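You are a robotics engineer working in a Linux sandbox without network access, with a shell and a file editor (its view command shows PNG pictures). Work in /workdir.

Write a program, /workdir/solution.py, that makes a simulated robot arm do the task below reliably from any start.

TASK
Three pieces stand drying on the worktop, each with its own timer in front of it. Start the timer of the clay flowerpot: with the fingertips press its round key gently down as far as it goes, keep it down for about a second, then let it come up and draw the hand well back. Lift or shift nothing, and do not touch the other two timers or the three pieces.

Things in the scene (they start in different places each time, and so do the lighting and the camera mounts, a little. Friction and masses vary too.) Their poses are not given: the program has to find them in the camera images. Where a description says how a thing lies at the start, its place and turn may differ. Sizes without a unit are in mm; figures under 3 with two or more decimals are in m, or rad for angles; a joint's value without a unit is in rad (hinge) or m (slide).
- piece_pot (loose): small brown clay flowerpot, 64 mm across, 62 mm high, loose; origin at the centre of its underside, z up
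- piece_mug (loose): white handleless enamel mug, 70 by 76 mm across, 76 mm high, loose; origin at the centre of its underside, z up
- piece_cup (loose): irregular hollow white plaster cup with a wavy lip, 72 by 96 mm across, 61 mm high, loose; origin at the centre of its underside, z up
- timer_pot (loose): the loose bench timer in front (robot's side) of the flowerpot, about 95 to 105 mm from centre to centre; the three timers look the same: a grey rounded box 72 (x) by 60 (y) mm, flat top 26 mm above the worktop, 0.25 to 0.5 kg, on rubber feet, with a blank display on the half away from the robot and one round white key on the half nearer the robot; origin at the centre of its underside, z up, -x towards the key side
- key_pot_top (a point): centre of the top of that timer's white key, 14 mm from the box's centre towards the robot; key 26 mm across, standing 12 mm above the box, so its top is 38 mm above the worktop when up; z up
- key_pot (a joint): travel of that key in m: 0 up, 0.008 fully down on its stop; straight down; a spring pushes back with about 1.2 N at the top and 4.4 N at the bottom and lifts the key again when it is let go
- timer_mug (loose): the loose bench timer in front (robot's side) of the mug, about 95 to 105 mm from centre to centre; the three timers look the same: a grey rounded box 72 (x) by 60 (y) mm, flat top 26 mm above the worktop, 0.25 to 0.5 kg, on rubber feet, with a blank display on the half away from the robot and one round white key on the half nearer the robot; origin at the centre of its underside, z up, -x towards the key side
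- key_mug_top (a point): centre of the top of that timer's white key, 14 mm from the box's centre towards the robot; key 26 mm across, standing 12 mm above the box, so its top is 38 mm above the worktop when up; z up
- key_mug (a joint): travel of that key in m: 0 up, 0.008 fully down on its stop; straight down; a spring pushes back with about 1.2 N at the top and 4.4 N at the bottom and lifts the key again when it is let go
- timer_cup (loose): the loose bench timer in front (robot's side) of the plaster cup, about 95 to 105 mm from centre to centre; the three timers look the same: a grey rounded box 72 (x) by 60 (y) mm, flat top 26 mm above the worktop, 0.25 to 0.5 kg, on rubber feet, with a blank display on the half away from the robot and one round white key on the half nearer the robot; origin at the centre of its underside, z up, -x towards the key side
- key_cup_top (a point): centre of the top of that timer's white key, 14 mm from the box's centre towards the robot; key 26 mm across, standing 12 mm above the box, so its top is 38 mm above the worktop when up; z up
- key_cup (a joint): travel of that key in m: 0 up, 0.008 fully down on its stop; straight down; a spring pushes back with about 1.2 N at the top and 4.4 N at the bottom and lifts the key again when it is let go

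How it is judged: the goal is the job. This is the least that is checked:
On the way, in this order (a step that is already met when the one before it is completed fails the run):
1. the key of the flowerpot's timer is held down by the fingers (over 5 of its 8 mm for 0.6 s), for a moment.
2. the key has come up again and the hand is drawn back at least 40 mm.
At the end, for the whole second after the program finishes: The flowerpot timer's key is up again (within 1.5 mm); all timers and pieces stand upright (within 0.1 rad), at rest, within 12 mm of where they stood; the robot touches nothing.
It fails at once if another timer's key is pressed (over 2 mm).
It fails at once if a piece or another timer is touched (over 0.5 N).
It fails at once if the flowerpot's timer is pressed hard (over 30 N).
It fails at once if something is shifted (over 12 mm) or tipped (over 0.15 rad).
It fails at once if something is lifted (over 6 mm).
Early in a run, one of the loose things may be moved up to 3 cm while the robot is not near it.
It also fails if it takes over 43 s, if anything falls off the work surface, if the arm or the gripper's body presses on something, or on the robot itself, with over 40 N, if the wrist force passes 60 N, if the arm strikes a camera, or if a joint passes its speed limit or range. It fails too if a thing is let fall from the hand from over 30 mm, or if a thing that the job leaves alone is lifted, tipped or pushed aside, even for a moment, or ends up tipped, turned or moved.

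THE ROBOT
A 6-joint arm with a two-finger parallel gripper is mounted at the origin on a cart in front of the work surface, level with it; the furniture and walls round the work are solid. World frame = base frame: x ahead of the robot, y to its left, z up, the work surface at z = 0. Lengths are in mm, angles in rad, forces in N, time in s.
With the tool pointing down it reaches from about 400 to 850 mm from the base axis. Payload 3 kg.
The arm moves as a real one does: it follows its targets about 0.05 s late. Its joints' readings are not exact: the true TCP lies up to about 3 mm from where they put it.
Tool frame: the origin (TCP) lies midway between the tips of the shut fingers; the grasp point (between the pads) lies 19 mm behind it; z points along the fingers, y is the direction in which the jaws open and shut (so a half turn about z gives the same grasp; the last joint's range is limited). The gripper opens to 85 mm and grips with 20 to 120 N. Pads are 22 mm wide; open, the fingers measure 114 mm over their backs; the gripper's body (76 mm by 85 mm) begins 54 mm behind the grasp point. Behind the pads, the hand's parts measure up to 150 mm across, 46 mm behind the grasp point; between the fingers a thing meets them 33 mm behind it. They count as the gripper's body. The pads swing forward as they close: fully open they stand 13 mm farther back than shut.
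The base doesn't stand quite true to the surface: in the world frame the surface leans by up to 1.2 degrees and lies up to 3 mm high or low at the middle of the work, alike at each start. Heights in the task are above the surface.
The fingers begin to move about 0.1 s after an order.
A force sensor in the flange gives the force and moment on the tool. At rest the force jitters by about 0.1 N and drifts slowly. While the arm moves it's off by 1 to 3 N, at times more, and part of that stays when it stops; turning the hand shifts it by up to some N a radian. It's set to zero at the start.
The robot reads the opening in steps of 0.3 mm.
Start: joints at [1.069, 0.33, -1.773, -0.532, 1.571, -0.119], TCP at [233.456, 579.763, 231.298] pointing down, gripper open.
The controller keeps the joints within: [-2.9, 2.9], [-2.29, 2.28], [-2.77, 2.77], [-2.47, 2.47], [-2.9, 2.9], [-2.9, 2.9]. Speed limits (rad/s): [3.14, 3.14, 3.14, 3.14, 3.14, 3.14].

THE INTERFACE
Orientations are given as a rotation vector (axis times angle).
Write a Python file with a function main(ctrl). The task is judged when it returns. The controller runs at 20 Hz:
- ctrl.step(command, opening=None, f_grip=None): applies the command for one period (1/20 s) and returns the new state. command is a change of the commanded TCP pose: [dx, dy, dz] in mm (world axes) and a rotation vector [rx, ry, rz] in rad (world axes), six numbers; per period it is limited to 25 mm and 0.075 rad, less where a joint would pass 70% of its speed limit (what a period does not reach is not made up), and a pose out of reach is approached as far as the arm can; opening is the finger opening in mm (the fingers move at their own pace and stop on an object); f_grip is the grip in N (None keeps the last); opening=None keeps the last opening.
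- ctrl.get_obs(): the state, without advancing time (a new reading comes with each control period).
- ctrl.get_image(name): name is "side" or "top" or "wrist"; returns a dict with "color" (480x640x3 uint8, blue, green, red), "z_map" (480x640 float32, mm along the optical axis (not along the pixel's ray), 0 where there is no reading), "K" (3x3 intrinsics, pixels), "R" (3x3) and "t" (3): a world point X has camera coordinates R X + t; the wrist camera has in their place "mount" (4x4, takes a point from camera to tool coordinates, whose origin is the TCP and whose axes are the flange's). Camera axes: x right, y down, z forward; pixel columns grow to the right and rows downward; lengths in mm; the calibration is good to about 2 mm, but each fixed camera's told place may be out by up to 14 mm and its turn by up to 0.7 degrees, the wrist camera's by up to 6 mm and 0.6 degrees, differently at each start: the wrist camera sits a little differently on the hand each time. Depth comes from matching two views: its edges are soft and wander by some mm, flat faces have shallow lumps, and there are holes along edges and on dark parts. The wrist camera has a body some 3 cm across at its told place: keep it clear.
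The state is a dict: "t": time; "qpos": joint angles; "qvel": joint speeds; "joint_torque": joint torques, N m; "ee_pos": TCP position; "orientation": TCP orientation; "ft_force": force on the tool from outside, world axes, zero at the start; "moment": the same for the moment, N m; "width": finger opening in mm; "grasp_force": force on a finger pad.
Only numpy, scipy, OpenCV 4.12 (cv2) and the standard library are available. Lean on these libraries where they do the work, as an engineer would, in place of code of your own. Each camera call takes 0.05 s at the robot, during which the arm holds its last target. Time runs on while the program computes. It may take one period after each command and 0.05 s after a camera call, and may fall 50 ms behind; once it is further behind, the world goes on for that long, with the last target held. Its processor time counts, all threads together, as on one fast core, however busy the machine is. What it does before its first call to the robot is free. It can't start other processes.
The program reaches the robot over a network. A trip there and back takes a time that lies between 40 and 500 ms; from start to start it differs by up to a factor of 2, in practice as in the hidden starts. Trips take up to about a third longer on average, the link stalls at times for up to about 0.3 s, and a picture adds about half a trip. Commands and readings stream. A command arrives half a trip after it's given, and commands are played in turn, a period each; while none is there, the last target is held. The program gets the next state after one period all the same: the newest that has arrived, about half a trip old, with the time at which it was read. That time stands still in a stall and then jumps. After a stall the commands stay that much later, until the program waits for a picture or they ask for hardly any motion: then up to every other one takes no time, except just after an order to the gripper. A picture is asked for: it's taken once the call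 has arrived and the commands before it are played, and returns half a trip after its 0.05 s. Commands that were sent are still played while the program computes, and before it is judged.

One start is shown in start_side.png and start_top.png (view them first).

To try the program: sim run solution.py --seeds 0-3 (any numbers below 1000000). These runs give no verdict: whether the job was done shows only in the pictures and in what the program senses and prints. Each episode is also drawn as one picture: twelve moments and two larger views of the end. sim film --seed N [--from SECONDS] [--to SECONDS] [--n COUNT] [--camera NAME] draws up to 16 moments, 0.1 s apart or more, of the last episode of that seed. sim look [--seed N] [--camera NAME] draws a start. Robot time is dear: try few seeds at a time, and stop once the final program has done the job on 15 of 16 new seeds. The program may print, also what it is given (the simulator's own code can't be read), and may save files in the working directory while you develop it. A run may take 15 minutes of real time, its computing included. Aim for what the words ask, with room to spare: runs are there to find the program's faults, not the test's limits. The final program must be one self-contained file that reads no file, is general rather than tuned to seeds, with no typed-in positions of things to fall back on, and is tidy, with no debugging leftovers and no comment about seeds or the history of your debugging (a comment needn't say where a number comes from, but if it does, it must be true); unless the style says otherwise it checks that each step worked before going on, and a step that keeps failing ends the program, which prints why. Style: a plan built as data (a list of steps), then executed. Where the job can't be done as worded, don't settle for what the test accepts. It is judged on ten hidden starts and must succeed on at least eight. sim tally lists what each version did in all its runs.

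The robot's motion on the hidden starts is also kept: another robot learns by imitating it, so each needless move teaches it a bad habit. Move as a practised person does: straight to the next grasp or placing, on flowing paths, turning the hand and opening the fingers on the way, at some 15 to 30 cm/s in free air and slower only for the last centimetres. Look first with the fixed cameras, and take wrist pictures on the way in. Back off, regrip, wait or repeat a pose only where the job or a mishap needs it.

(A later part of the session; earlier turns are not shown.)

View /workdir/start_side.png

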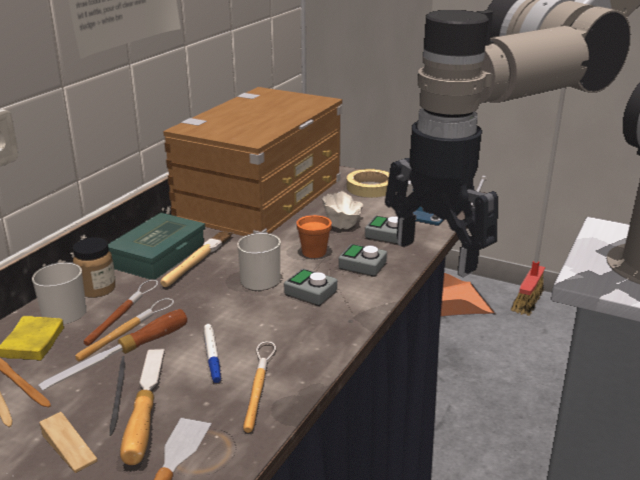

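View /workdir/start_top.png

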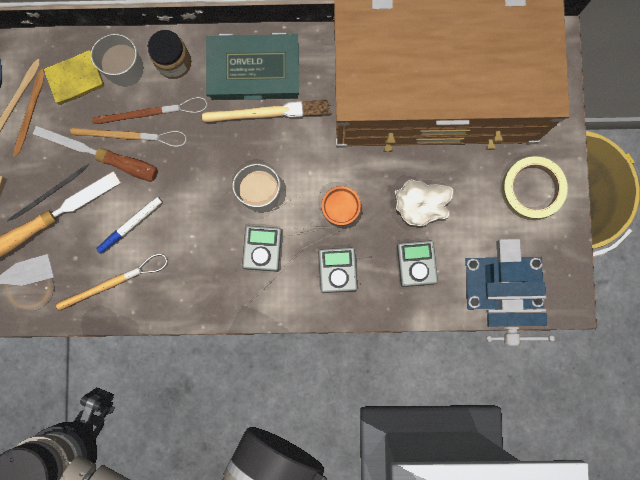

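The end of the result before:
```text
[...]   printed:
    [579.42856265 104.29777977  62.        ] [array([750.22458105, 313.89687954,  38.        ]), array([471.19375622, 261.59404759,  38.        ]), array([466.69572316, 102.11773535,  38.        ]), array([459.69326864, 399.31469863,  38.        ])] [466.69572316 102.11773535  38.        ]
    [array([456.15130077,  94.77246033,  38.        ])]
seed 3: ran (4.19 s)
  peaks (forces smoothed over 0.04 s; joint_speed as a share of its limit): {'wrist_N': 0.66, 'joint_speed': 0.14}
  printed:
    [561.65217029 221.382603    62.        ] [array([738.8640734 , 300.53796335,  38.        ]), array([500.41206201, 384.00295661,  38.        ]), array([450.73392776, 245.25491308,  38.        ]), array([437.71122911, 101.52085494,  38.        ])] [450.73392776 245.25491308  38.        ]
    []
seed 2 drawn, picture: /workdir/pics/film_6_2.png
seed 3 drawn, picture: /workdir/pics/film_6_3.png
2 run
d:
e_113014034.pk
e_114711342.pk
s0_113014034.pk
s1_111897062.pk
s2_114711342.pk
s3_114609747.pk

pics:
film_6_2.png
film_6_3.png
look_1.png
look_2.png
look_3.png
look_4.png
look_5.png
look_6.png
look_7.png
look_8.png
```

```bash
cd /workdir; cat > v2.py <<'E'
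import pickle,glob,cv2,numpy as np
from scipy.spatial.transform import Rotation as Rot
ims=[]
for f in sorted(glob.glob('d/e*.pk'))[::-1]:
    D=pickle.load(open(f,'rb'))
    for j,(im,o) in enumerate(D['w']):
        if j in(3,4):continue
        v,u=np.mgrid[:480,:640]; K=im['K']; z=im['z_map']
        P=np.stack([(u-K[0,2])/K[0,0]*z,(v-K[1,2])/K[1,1]*z,z],-1)
        P=P@im['mount'][:3,:3].T+im['mount'][:3,3]
        W=P@Rot.from_rotvec(o['orientation']).as_matrix().T+o['ee_pos']
        h=np.clip((W[...,2]+10)/80*255,0,255).astype(np.uint8); c=cv2.applyColorMap(h,cv2.COLORMAP_TURBO); c[z==0]=0
        col=im['color'].copy(); p=K@np.linalg.inv(im['mount'])[:3,3]; cv2.circle(col,tuple(int(x) for x in p[:2]/p[2]),2,(0,0,255),-1)
        ims.append(np.hstack([col,c]))
    if len(D['w'])>1:
        for c,o in D['log'][50:]: print(round(o['t'],2),c.round(2)[2],o['ee_pos'].round(2),o['ft_force'].round(2),o['width'])
cv2.imwrite('m.png',np.vstack(ims))
E
python3 v2.py
```

View /workdir/m.png

View /workdir/pics/film_6_2.png

```text
2.7 138.1 [446.02 107.66 140.16] [-1.02 -1.79  0.31] 0.0
2.75 138.0 [448.09 104.05 139.41] [-0.45  0.2  -0.59] 0.0
3.01 137.42 [451.74  98.98 138.44] [-1.2  -0.94 -1.03] 0.0
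3.06 135.78 [451.86  98.99 138.46] [-1.44 -1.07 -0.54] 0.0
3.11 133.28 [451.98  99.   138.37] [-1.12 -1.14 -0.33] 0.0
3.16 130.07 [452.37  99.02 137.87] [-0.96 -0.95  0.36] 0.0
3.21 126.34 [453.33  99.08 136.8 ] [-1.48 -1.61  0.19] 0.0
3.26 122.26 [454.64  98.88 135.35] [-1.32 -1.46  0.5 ] 0.0
3.31 118.0 [456.25  98.55 133.28] [-1.05 -2.02  1.18] 0.0
3.36 113.74 [457.33  98.14 130.1 ] [-0.67 -0.73  1.02] 0.0
3.41 109.66 [457.78  97.68 125.98] [-1.12 -0.44  0.84] 0.0
3.46 105.93 [458.21  97.22 121.65] [-0.53 -0.93  0.51] 0.0
3.51 102.72 [458.64  96.76 117.34] [-0.53 -1.46  0.57] 0.0
3.56 100.22 [459.06  96.33 113.18] [-0.32 -0.19  0.11] 0.0
3.61 98.58 [459.44  95.92 109.37] [-0.94 -1.47  0.46] 0.0
3.66 98.0 [459.71  95.57 106.05] [-1.36 -1.43 -0.56] 0.0
3.92 97.46 [457.62  94.94  99.2 ] [-1.07 -0.77  1.03] 0.0
3.97 95.94 [457.35  94.92  99.02] [-0.87 -1.09  0.77] 0.0
4.02 93.57 [457.1   94.91  98.84] [-0.98 -1.3   0.47] 0.0
4.07 90.5 [457.06  94.91  98.27] [ 0.38 -1.37  0.9 ] 0.0
4.12 86.87 [457.04  94.91  96.74] [-1.02 -1.54  1.63] 0.0
4.17 82.81 [456.92  94.91  94.49] [-2.44 -0.93  1.1 ] 0.0
4.22 78.48 [456.81  94.9   91.51] [-0.78 -0.46  0.67] 0.0
4.27 74.0 [456.76  94.9   87.87] [ 0.3  -1.17  0.07] 0.0
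4.32 69.52 [456.72  94.9   83.8 ] [-0.36 -0.87  0.49] 0.0
4.37 65.19 [456.69  94.89  79.46] [-1.14 -1.15  0.72] 0.0
4.42 61.13 [456.67  94.89  74.97] [-1.63 -1.19  0.6 ] 0.0
4.47 57.5 [456.66  94.89  70.48] [-1.19 -0.37  0.19] 0.0
4.52 54.43 [456.64  94.89  66.13] [-1.85 -0.75  1.8 ] 0.0
4.57 52.06 [456.61  94.89  62.04] [-0.06 -0.39  0.29] 0.0
4.62 50.54 [456.59  94.89  58.36] [-0.36 -1.46  0.63] 0.0
4.67 50.0 [456.56  94.89  55.23] [-0.7  -0.96  0.48] 0.0
4.92 50.0 [456.42  94.88  50.42] [-0.32 -1.08  0.27] 0.0
4.97 50.0 [456.42  94.88  50.42] [-0.37 -1.09  0.17] 0.0
5.03 50.0 [456.42  94.88  50.42] [ 0.   -1.24  0.22] 0.0
5.08 50.0 [456.41  94.88  50.42] [-0.31 -0.8   0.29] 0.0
5.12 50.0 [456.42  94.88  50.42] [-0.07 -1.06  0.23] 0.0
5.17 49.5 [456.42  94.88  50.42] [-0.31 -0.67  0.16] 0.0
5.22 49.0 [456.42  94.88  50.42] [-0.44 -0.89  0.1 ] 0.0
5.28 48.5 [456.41  94.88  50.42] [-0.33 -1.14  0.33] 0.0
5.33 48.0 [456.5   94.88  50.22] [-0.24 -1.05  0.57] 0.0
5.38 47.5 [456.61  94.89  49.85] [-1.05 -0.39  0.63] 0.0
5.42 47.0 [456.6   94.89  49.32] [-1.1  -0.34  0.79] 0.0
5.47 46.5 [456.57  94.89  48.75] [-0.87 -1.15  0.44] 0.0
5.53 46.0 [456.54  94.89  48.2 ] [-1.82 -0.79  0.24] 0.0
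5.58 45.5 [456.52  94.89  47.7 ] [-1.47 -0.64  0.81] 0.0
5.62 45.0 [456.5   94.89  47.19] [-1.07 -1.07  0.69] 0.0
5.67 44.5 [456.48  94.88  46.67] [-0.9  -1.25  0.64] 0.0
5.72 44.0 [456.47  94.88  46.14] [-0.56 -1.35  1.04] 0.0
5.78 43.5 [456.45  94.88  45.62] [-0.81 -1.63  1.07] 0.0
5.83 43.0 [456.43  94.88  45.1 ] [-1.03 -1.48  1.34] 0.0
5.88 42.5 [456.41  94.88  44.58] [-1.05 -1.47  1.08] 0.0
5.92 42.0 [456.39  94.88  44.07] [-1.94 -1.22  1.12] 0.0
5.97 41.5 [456.37  94.88  43.56] [-1.31 -0.76  0.78] 0.0
6.03 41.0 [456.35  94.88  43.04] [-0.8  -0.6   0.71] 0.0
6.08 40.5 [456.32  94.88  42.53] [-1.13 -0.7   0.79] 0.0
6.12 40.0 [456.3   94.88  42.01] [-0.75 -0.76  0.56] 0.0
6.17 39.5 [456.28  94.87  41.5 ] [-0.63 -0.59  0.71] 0.0
6.22 39.0 [456.24  94.87  40.98] [-0.41 -0.89  0.62] 0.0
6.28 38.5 [456.21  94.87  40.47] [-0.2  -1.8  -0.01] 0.0
6.33 38.0 [456.18  94.87  39.95] [ 0.06 -1.83  0.12] 0.0
6.38 37.5 [456.15  94.87  39.44] [-0.52 -1.31 -0.05] 0.0
6.42 37.0 [456.11  94.87  38.92] [-0.55 -1.38  0.1 ] 0.0
6.47 36.85 [456.08  94.87  38.4 ] [-1.35 -1.15 -0.04] 0.0
6.53 36.7 [456.04  94.86  37.88] [-1.43 -1.82 -0.19] 0.0
6.58 36.55 [456.01  94.86  37.42] [-1.15 -1.54  0.7 ] 0.0
6.62 36.4 [456.01  94.86  37.22] [-1.58 -1.31  1.52] 0.0
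6.67 36.25 [456.    94.86  37.07] [-1.36 -0.97  1.23] 0.0
6.72 36.1 [455.99  94.86  36.94] [-1.17 -0.73  1.18] 0.0
6.78 35.95 [455.99  94.86  36.79] [-0.79 -0.92  1.27] 0.0
6.83 35.8 [455.97  94.86  36.64] [-0.59 -1.13  1.85] 0.0
6.88 35.65 [455.97  94.86  36.49] [-0.37 -1.05  2.1 ] 0.0
6.92 35.5 [455.95  94.86  36.34] [-0.1  -0.61  1.95] 0.0
6.97 35.35 [455.94  94.86  36.18] [-0.36 -0.9   1.96] 0.0
7.03 35.2 [455.93  94.86  36.03] [-0.01 -0.59  2.04] 0.0
7.08 35.05 [455.92  94.86  35.87] [ 0.12 -0.85  1.92] 0.0
7.12 34.9 [455.91  94.86  35.72] [ 0.19 -0.8   2.27] 0.0
7.17 34.75 [455.89  94.86  35.56] [ 0.29 -0.38  2.38] 0.0
7.22 34.6 [455.88  94.86  35.41] [-0.09 -0.6   2.35] 0.0
7.28 34.45 [455.87  94.86  35.25] [ 0.14 -0.86  3.16] 0.0
7.33 34.3 [455.86  94.86  35.1 ] [ 0.19 -0.5   2.59] 0.0
7.38 34.15 [455.84  94.86  34.94] [ 0.43 -0.05  2.58] 0.0
7.42 34.0 [455.82  94.86  34.78] [ 0.67 -0.31  2.51] 0.0
7.47 33.85 [455.8   94.86  34.62] [ 0.48 -0.34  2.67] -0.0
7.53 33.7 [455.78  94.86  34.45] [ 1.01 -0.28  2.91] -0.0
7.58 33.55 [455.77  94.86  34.29] [ 0.85 -0.42  2.74] -0.0
7.62 33.4 [455.75  94.85  34.14] [ 0.51 -0.47  2.66] -0.0
7.67 33.25 [455.73  94.85  33.97] [ 1.17 -0.85  2.53] -0.0
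7.72 33.1 [455.71  94.85  33.81] [ 1.19 -0.83  2.22] -0.0
7.78 32.95 [455.7   94.85  33.66] [ 1.15 -0.24  2.33] -0.0
7.83 32.8 [455.68  94.85  33.5 ] [ 1.17 -0.44  2.48] -0.0
7.88 32.65 [455.66  94.85  33.34] [ 1.18 -0.81  2.5 ] -0.0
7.92 32.5 [455.64  94.85  33.18] [ 1.25 -0.74  2.52] -0.0
7.97 32.35 [455.63  94.85  33.02] [ 1.65 -0.95  3.11] -0.0
8.03 32.2 [455.61  94.85  32.86] [ 1.9  -0.97  3.22] -0.0
8.07 32.05 [455.59  94.85  32.71] [ 1.53 -0.54  3.84] -0.0
8.12 31.9 [455.57  94.85  32.55] [ 2.19 -0.44  3.89] -0.0
8.18 31.75 [455.76  94.85  32.43] [-2.25 -1.32  3.56] -0.0
8.22 31.6 [455.76  94.86  32.22] [-2.76 -1.31  3.32] -0.0
8.28 31.45 [455.8   94.86  32.08] [-3.66 -1.38  3.56] -0.0
8.32 31.3 [455.83  94.86  31.94] [-4.09 -1.06  3.43] 0.0
8.38 31.15 [455.89  94.86  31.82] [-4.5  -1.14  3.53] 0.0
8.43 31.0 [455.99  94.86  31.74] [-3.71 -1.38  3.87] 0.0
8.47 30.85 [456.08  94.87  31.65] [-3.39 -1.43  3.77] 0.0
8.53 30.7 [456.14  94.87  31.54] [-3.82 -1.44  3.47] 0.0
8.57 30.55 [456.2   94.87  31.43] [-4.15 -1.51  3.2 ] 0.0
8.62 30.4 [456.24  94.88  31.31] [-4.15 -1.82  3.85] 0.0
8.68 30.25 [456.27  94.88  31.18] [-4.2  -1.33  3.91] 0.0
8.72 30.1 [456.28  94.88  31.04] [-3.87 -1.63  3.37] 0.0
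8.78 29.95 [456.32  94.88  30.91] [-4.18 -1.88  3.7 ] 0.0
8.82 29.8 [456.32  94.88  30.77] [-4.02 -2.    3.8 ] 0.0
8.88 29.65 [456.33  94.88  30.62] [-4.06 -1.68  3.89] 0.0
8.93 29.5 [456.35  94.88  30.49] [-4.19 -1.7   3.82] 0.0
8.97 29.35 [456.35  94.88  30.34] [-3.97 -1.6   4.03] 0.0
9.03 29.2 [456.35  94.88  30.19] [-4.71 -1.73  4.01] 0.0
9.07 29.05 [456.38  94.88  30.06] [-4.83 -1.22  4.4 ] 0.0
9.12 28.9 [456.37  94.88  29.9 ] [-4.33 -1.65  4.16] 0.0
9.18 28.75 [456.38  94.88  29.76] [-4.72 -1.61  4.18] 0.0
9.22 28.6 [456.37  94.89  29.6 ] [-4.63 -1.85  3.8 ] 0.0
9.28 28.45 [456.37  94.89  29.45] [-4.56 -1.77  4.1 ] 0.0
9.32 28.3 [456.39  94.89  29.33] [-5.94 -1.9   6.41] 0.0
9.38 28.15 [456.42  94.89  29.24] [-8.16 -1.77  9.33] 0.0
9.43 28.15 [456.46  94.89  29.16] [-10.06  -2.09  12.17] 0.0
9.47 28.15 [456.5   94.89  29.09] [-9.98 -2.24 14.07] 0.0
9.53 28.15 [456.57  94.89  29.06] [-11.78  -2.8   15.45] 0.0
9.57 28.15 [456.57  94.89  29.05] [-12.09  -2.76  15.89] 0.0
9.62 28.15 [456.57  94.89  29.05] [-12.19  -2.81  16.19] 0.0
9.68 28.15 [456.57  94.89  29.05] [-12.19  -2.29  16.06] 0.0
9.72 28.15 [456.57  94.89  29.05] [-12.05  -2.77  15.68] 0.0
9.78 28.15 [456.57  94.89  29.05] [-11.86  -2.65  15.92] 0.0
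9.82 28.15 [456.57  94.89  29.05] [-11.92  -2.58  16.05] 0.0
9.88 28.15 [456.57  94.89  29.05] [-12.05  -2.89  15.78] 0.0
9.93 28.15 [456.57  94.89  29.05] [-12.04  -2.65  15.96] 0.0
9.97 28.15 [456.57  94.89  29.05] [-11.74  -2.9   15.9 ] 0.0
10.03 28.15 [456.57  94.89  29.05] [-12.07  -2.38  16.04] 0.0
10.07 28.15 [456.57  94.89  29.05] [-12.1   -2.77  15.73] 0.0
10.12 28.15 [456.57  94.89  29.05] [-12.02  -2.79  16.18] 0.0
10.38 28.28 [456.57  94.89  29.05] [-12.08  -2.22  16.11] 0.0
10.43 28.67 [456.57  94.89  29.05] [-11.92  -2.64  16.1 ] 0.0
10.48 29.26 [456.57  94.89  29.05] [-12.03  -2.79  15.76] 0.0
10.53 30.03 [456.57  94.89  29.05] [-12.12  -2.78  15.87] 0.0
10.58 30.93 [456.57  94.89  29.05] [-11.76  -3.09  15.78] 0.0
10.63 31.95 [456.57  94.89  29.05] [-12.36  -2.73  15.53] 0.0
10.68 33.03 [456.72  94.9   29.32] [-6.32 -1.67  6.69] 0.0
10.73 34.15 [456.88  94.9   30.03] [-3.98 -1.38  3.69] 0.0
10.78 35.27 [456.85  94.9   30.8 ] [-2.73 -1.53  3.29] 0.0
10.83 36.35 [456.82  94.9   31.9 ] [-2.02 -2.42  2.96] 0.0
10.88 37.37 [456.86  94.9   33.26] [-2.56 -2.14  1.91] 0.0
10.93 38.28 [456.95  94.9   34.7 ] [-2.75 -2.24  1.2 ] 0.0
10.98 39.04 [457.1   94.91  36.14] [-2.01 -1.71  1.22] 0.0
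11.03 39.63 [457.26  94.92  37.52] [-1.74 -2.01  0.48] 0.0
11.08 40.02 [457.39  94.93  38.7 ] [-0.64 -1.21  0.08] 0.0
11.13 40.15 [457.5   94.93  39.7 ] [-0.84 -0.73 -0.14] 0.0
11.18 40.95 [457.57  94.93  40.47] [-0.69 -1.04 -0.2 ] 0.0
11.23 43.23 [457.62  94.94  40.98] [-1.39 -1.   -0.02] 0.0
11.28 46.83 [457.64  94.93  41.31] [-1.39 -0.52  0.41] 0.0
11.33 51.59 [457.65  94.93  42.15] [-1.44 -1.67 -1.18] 0.0
11.38 57.34 [457.67  94.93  44.28] [-1.36 -2.09 -1.46] 0.0
11.43 63.91 [457.71  94.94  47.82] [-0.95 -0.8  -0.96] 0.0
11.48 71.14 [457.7   94.94  52.53] [-0.7  -1.5  -1.08] 0.0
11.53 78.87 [457.47  94.93  58.12] [-0.71 -0.91 -1.05] 0.0
11.58 86.93 [456.9   94.9   64.35] [-0.02 -1.21 -2.25] 0.0
11.63 95.15 [455.91  94.86  70.99] [-0.84 -0.79 -1.31] 0.0
11.68 103.37 [454.61  94.8   77.89] [-1.25 -1.4  -1.14] 0.0
11.73 111.43 [454.22  94.78  85.63] [-0.81  0.12 -0.74] 0.0
11.78 119.16 [454.22  94.78  93.8 ] [-0.69 -1.54  0.53] 0.0
11.83 126.39 [454.25  94.78 102.  ] [-0.7  -1.52  0.03] 0.0
11.88 132.96 [454.28  94.78 110.05] [-0.6  -2.12 -0.42] 0.0
11.93 138.71 [454.3   94.79 117.78] [-0.82 -0.74  0.58] 0.0
11.98 143.47 [454.33  94.79 125.02] [-1.71 -0.51  0.84] 0.0
12.03 147.07 [454.35  94.79 131.63] [-0.3  -1.69 -0.22] 0.0
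12.08 149.35 [454.37  94.79 137.42] [-0.69 -0.69 -0.73] 0.0
12.13 150.15 [454.39  94.79 142.24] [-0.57 -0.65 -0.82] 0.0
```

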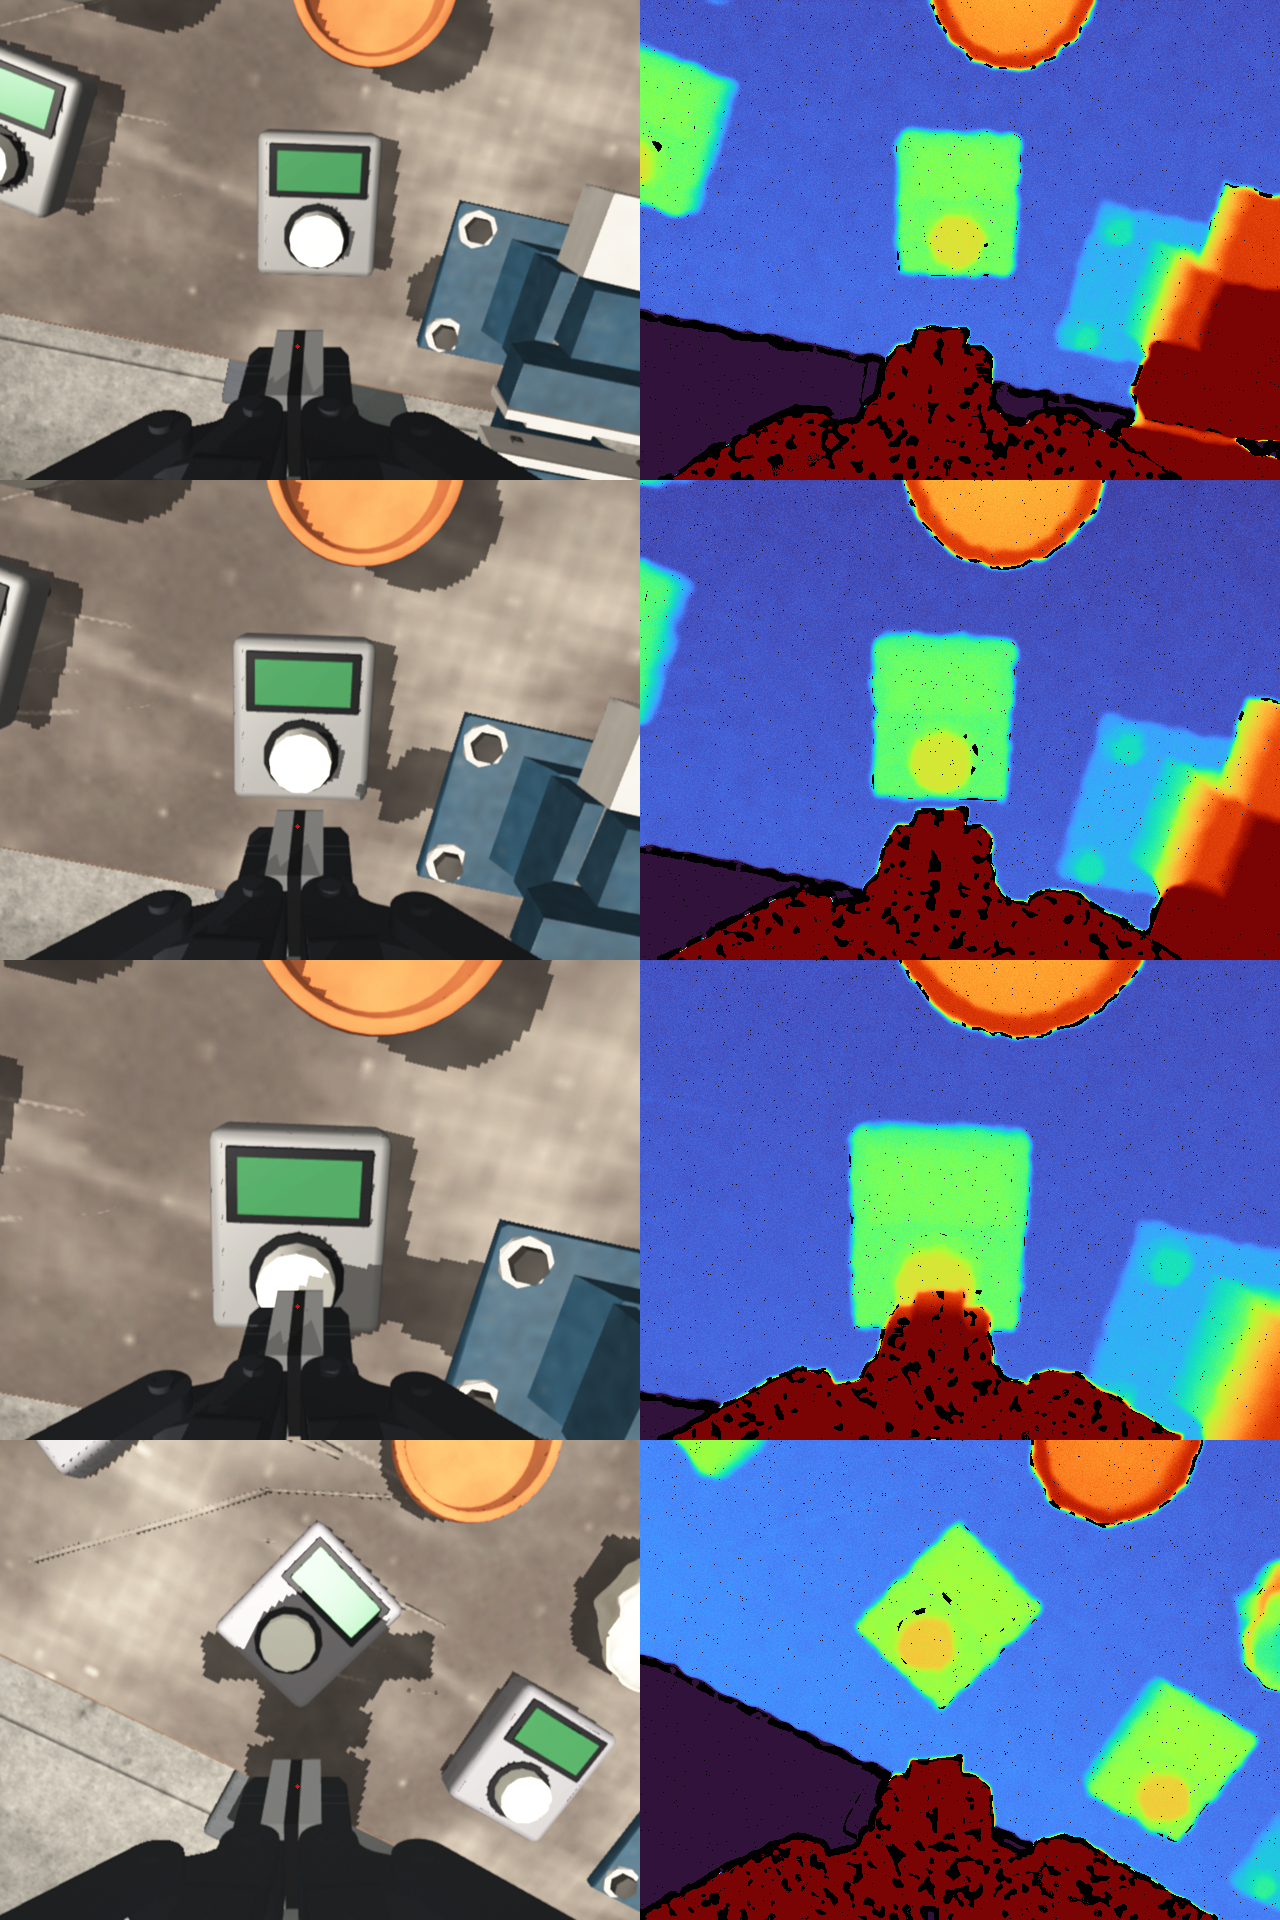

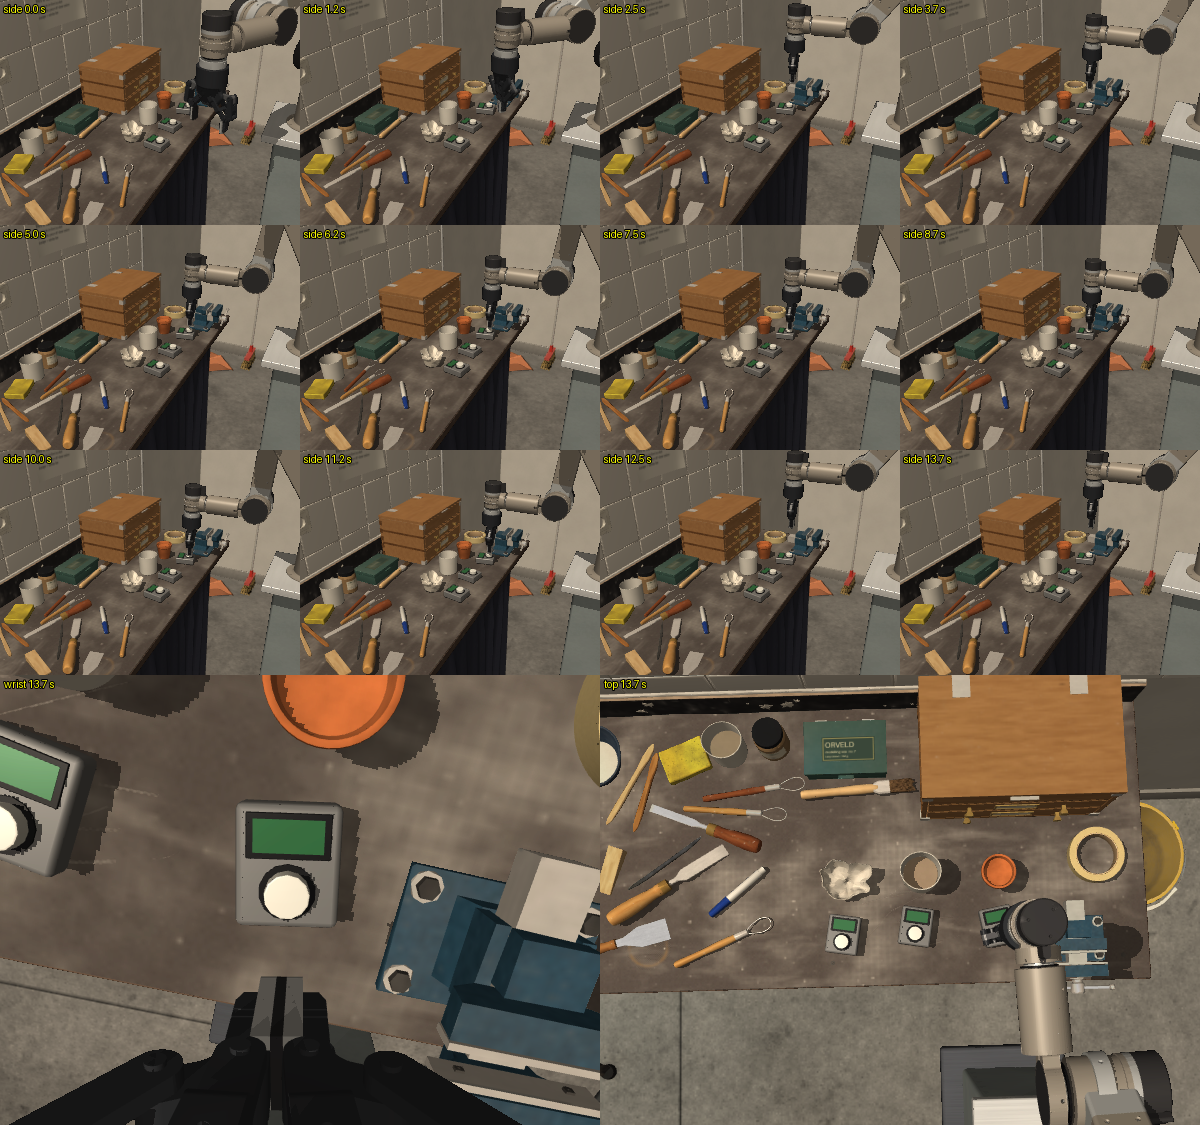

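```bash
cd /workdir; cat > v3.py <<'E'
import pickle,glob,cv2,numpy as np
from scipy.spatial.transform import Rotation as Rot
rows=[]
for f in sorted(glob.glob('d/e*.pk'))[::-1]:
    D=pickle.load(open(f,'rb'))
    for j,(im,o) in enumerate(D['w']):
        v,u=np.mgrid[:480,:640]; K=im['K']; z=im['z_map']
        P=np.stack([(u-K[0,2])/K[0,0]*z,(v-K[1,2])/K[1,1]*z,z],-1)
        P=P@im['mount'][:3,:3].T+im['mount'][:3,3]
        W=P@Rot.from_rotvec(o['orientation']).as_matrix().T+o['ee_pos']
        zz=W[...,2][z>0]
        m=(z>0)&(W[...,2]>33)&(W[...,2]<46)&(np.linalg.norm(W[...,:2]-o['ee_pos'][:2],axis=-1)<35)
        tb=(z>0)&(abs(W[...,2])<10)&(np.linalg.norm(W[...,:2]-o['ee_pos'][:2],axis=-1)<80)
        print(f,j,o['ee_pos'].round(2),'key',np.median(W[m],0).round(2),m.sum(),'table',np.median(W[tb][:,2]).round(2))
        if j not in (0,1,5): continue
        q=P[(z>0)&(z<200)&(abs(P[...,1])<25)&(P[...,2]>-45)]
        a=np.zeros((400,400,3),np.uint8); b=a.copy()
        for img,k in((a,0),(b,1)):
            for g in range(-30,31,10): cv2.line(img,(200+6*g,0),(200+6*g,400),(0,90,0) if g else (0,0,255)); cv2.line(img,(0,100+6*g+60),(400,100+6*g+60),(0,90,0) if g else (0,0,255))
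            for p in q:
                x,y=int(200+6*p[k]),int(160-6*p[2])
                if 0<=x<400 and 0<=y<400: img[y,x]=(255,255,255) if abs(p[1])<8 else (255,100,0)
        sl=np.s_[300:400,245:345]
        d=cv2.applyColorMap(np.clip((z-125)*5,0,255).astype(np.uint8),cv2.COLORMAP_TURBO); d[z==0]=0
        rows.append(np.hstack([a,b,cv2.resize(im['color'][sl],(400,400),interpolation=0),cv2.resize(d[sl],(400,400),interpolation=0)]))
cv2.imwrite('m.png',np.vstack(rows))
E
python3 v3.py
```

View /workdir/m.png

```text
d/e_114711342.pk 0 [451.59  98.98 138.41] key [455.98  94.35  37.04] 2114 table -0.54
d/e_114711342.pk 1 [457.94  94.95  99.42] key [454.48  95.25  35.92] 2624 table -2.07
d/e_114711342.pk 2 [456.41  94.88  50.42] key [459.5   97.73  36.68] 2922 table -1.41
d/e_114711342.pk 3 [456.57  94.89  29.05] key [462.18  94.93  40.54] 2018 table -0.94
d/e_114711342.pk 4 [455.21  94.83 149.97] key [456.65  94.84  38.49] 2049 table 0.75
d/e_113014034.pk 0 [437.96 238.11 138.79] key [453.06 255.92  40.49] 2629 table 3.13
```

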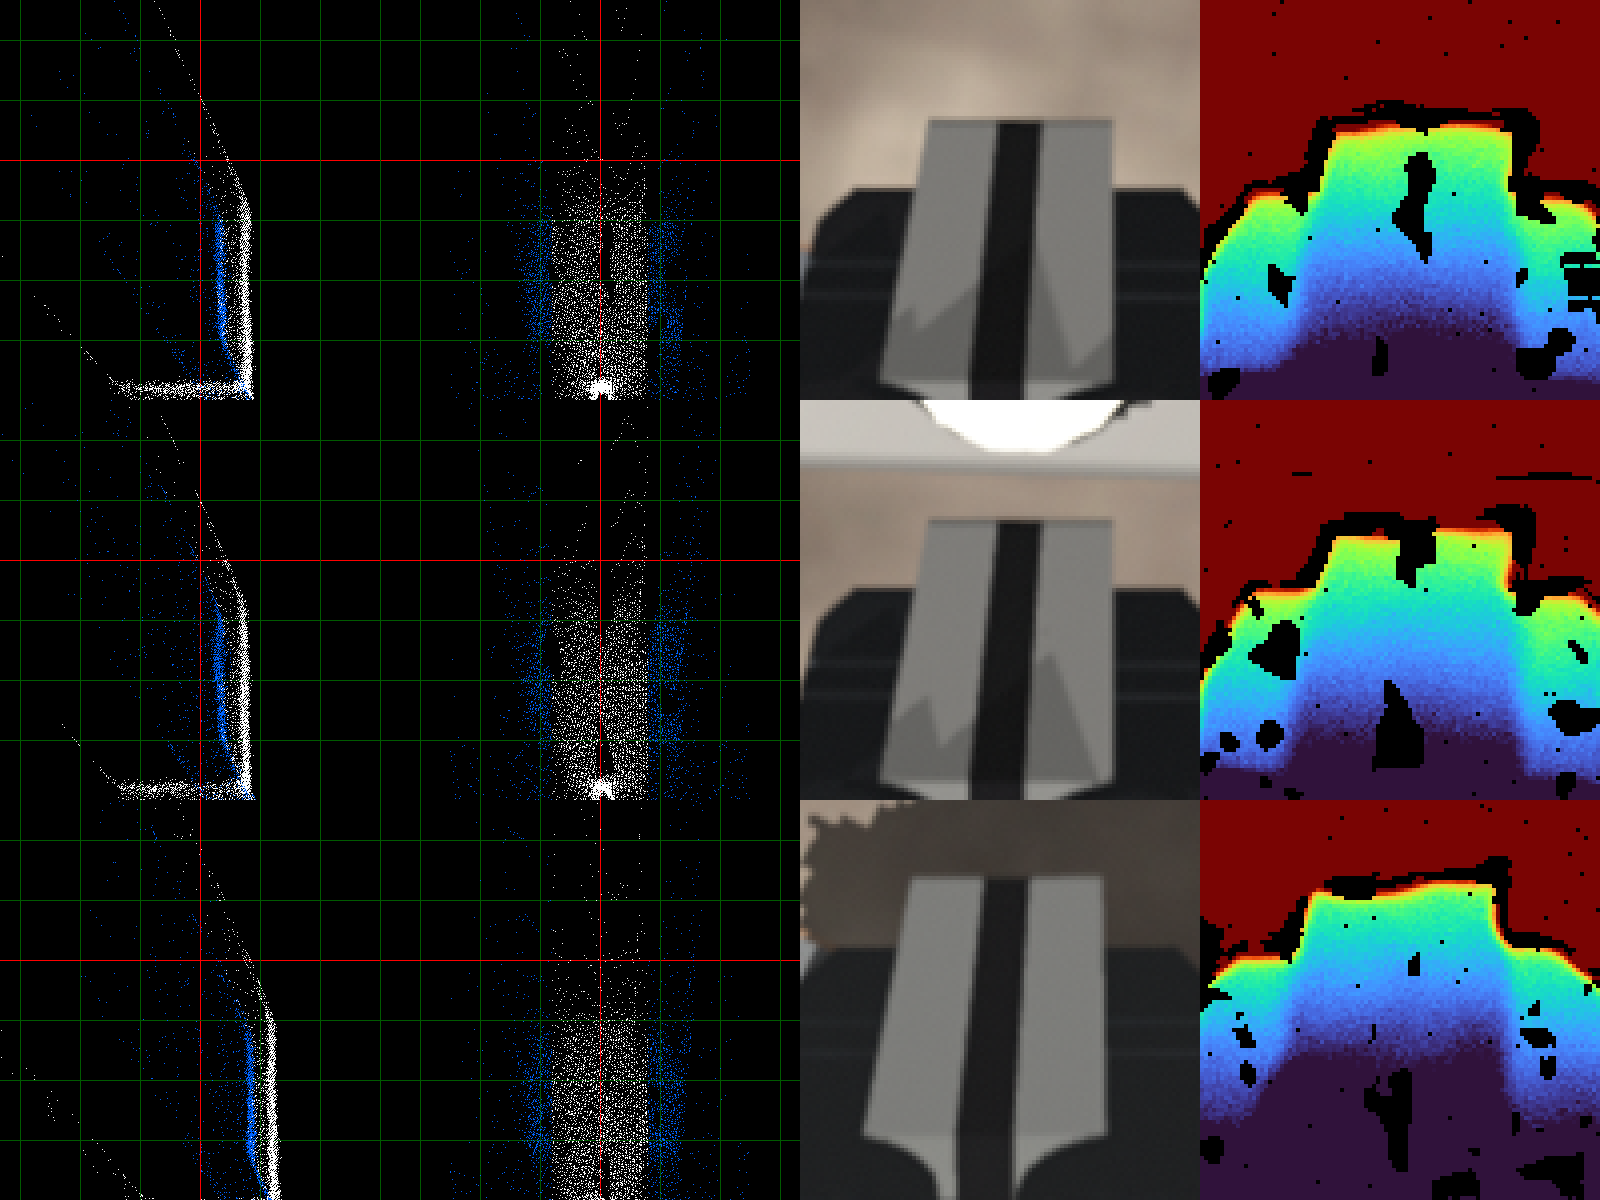

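```bash
cd /workdir; cat > v4.py <<'E'
import pickle,glob,cv2,numpy as np
from scipy.spatial.transform import Rotation as Rot
D=pickle.load(open('d/e_114711342.pk','rb')); print([round(o['grasp_force'],1) for c,o in D['log'][:60:4]],[round(o['width']) for c,o in D['log'][:60:4]])
for j in (0,4):
    im,o=D['w'][j]
    v,u=np.mgrid[:480,:640]; K=im['K']; z=im['z_map']
    P=np.stack([(u-K[0,2])/K[0,0]*z,(v-K[1,2])/K[1,1]*z,z],-1)[z>0]
    P=P@im['mount'][:3,:3].T+im['mount'][:3,3]
    W=P@Rot.from_rotvec(o['orientation']).as_matrix().T+o['ee_pos']
    for h in range(20,120,10):
        m=(P[:,2]>10)&(W[:,2]>h)&(W[:,2]<h+10)&(W[:,1]<45)
        if m.sum()>20: print('vice h',h,m.sum(),'ymax',np.percentile(W[m,1],99).round(),'x',np.percentile(W[m,0],[1,99]).round())
for h in range(0,100,10):
    m=(-P[:,2]>h)&(-P[:,2]<h+10)
    if m.sum()>20: print('hand',h,np.percentile(abs(P[m,1]),99).round())
E
python3 v4.py; mkdir -p L; for s in $(seq 10 39); do p=$(sim look --seed $s --camera top | sed 's/picture: //'); cp $p L/$s.png; done
python3 -c "
import cv2,numpy as np
im=[cv2.imread(f'L/{i}.png')[110:340,150:560] for i in range(10,40)]
cv2.imwrite('m.png',np.vstack([np.hstack(im[i:i+5]) for i in range(0,30,5)]))"
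```

View /workdir/m.png

```text
[0.0, 0.0, 0.0, 0.0, 0.0, 0.0, 0.0, 0.0, 0.0, 0.0, 0.0, 0.0, 0.0, 0.0, 0.0] [85, 80, 51, 20, 0, 0, 0, 0, 0, 0, 0, 0, 0, 0, 0]
vice h 20 1455 ymax -11.0 x [376. 509.]
vice h 30 1564 ymax -11.0 x [378. 509.]
vice h 40 2037 ymax -8.0 x [382. 509.]
vice h 50 6762 ymax -9.0 x [390. 508.]
vice h 60 2583 ymax 2.0 x [390. 472.]
vice h 70 7737 ymax 5.0 x [394. 472.]
vice h 80 5259 ymax 6.0 x [395. 440.]
vice h 90 6990 ymax 5.0 x [390. 438.]
vice h 100 34 ymax 23.0 x [396. 412.]
vice h 110 22 ymax 33.0 x [406. 419.]
vice h 20 1472 ymax -9.0 x [377. 509.]
vice h 30 1295 ymax -10.0 x [374. 509.]
vice h 40 1823 ymax -7.0 x [381. 509.]
vice h 50 5775 ymax -8.0 x [387. 509.]
vice h 60 4772 ymax 0.0 x [390. 505.]
vice h 70 6647 ymax 5.0 x [394. 472.]
vice h 80 6432 ymax 7.0 x [395. 469.]
vice h 90 10472 ymax 6.0 x [387. 439.]
vice h 100 62 ymax 12.0 x [392. 410.]
vice h 110 28 ymax 20.0 x [399. 416.]
hand 0 45.0
hand 10 40.0
hand 20 55.0
hand 30 45.0
hand 40 43.0
hand 50 42.0
hand 60 42.0
hand 70 16.0
```

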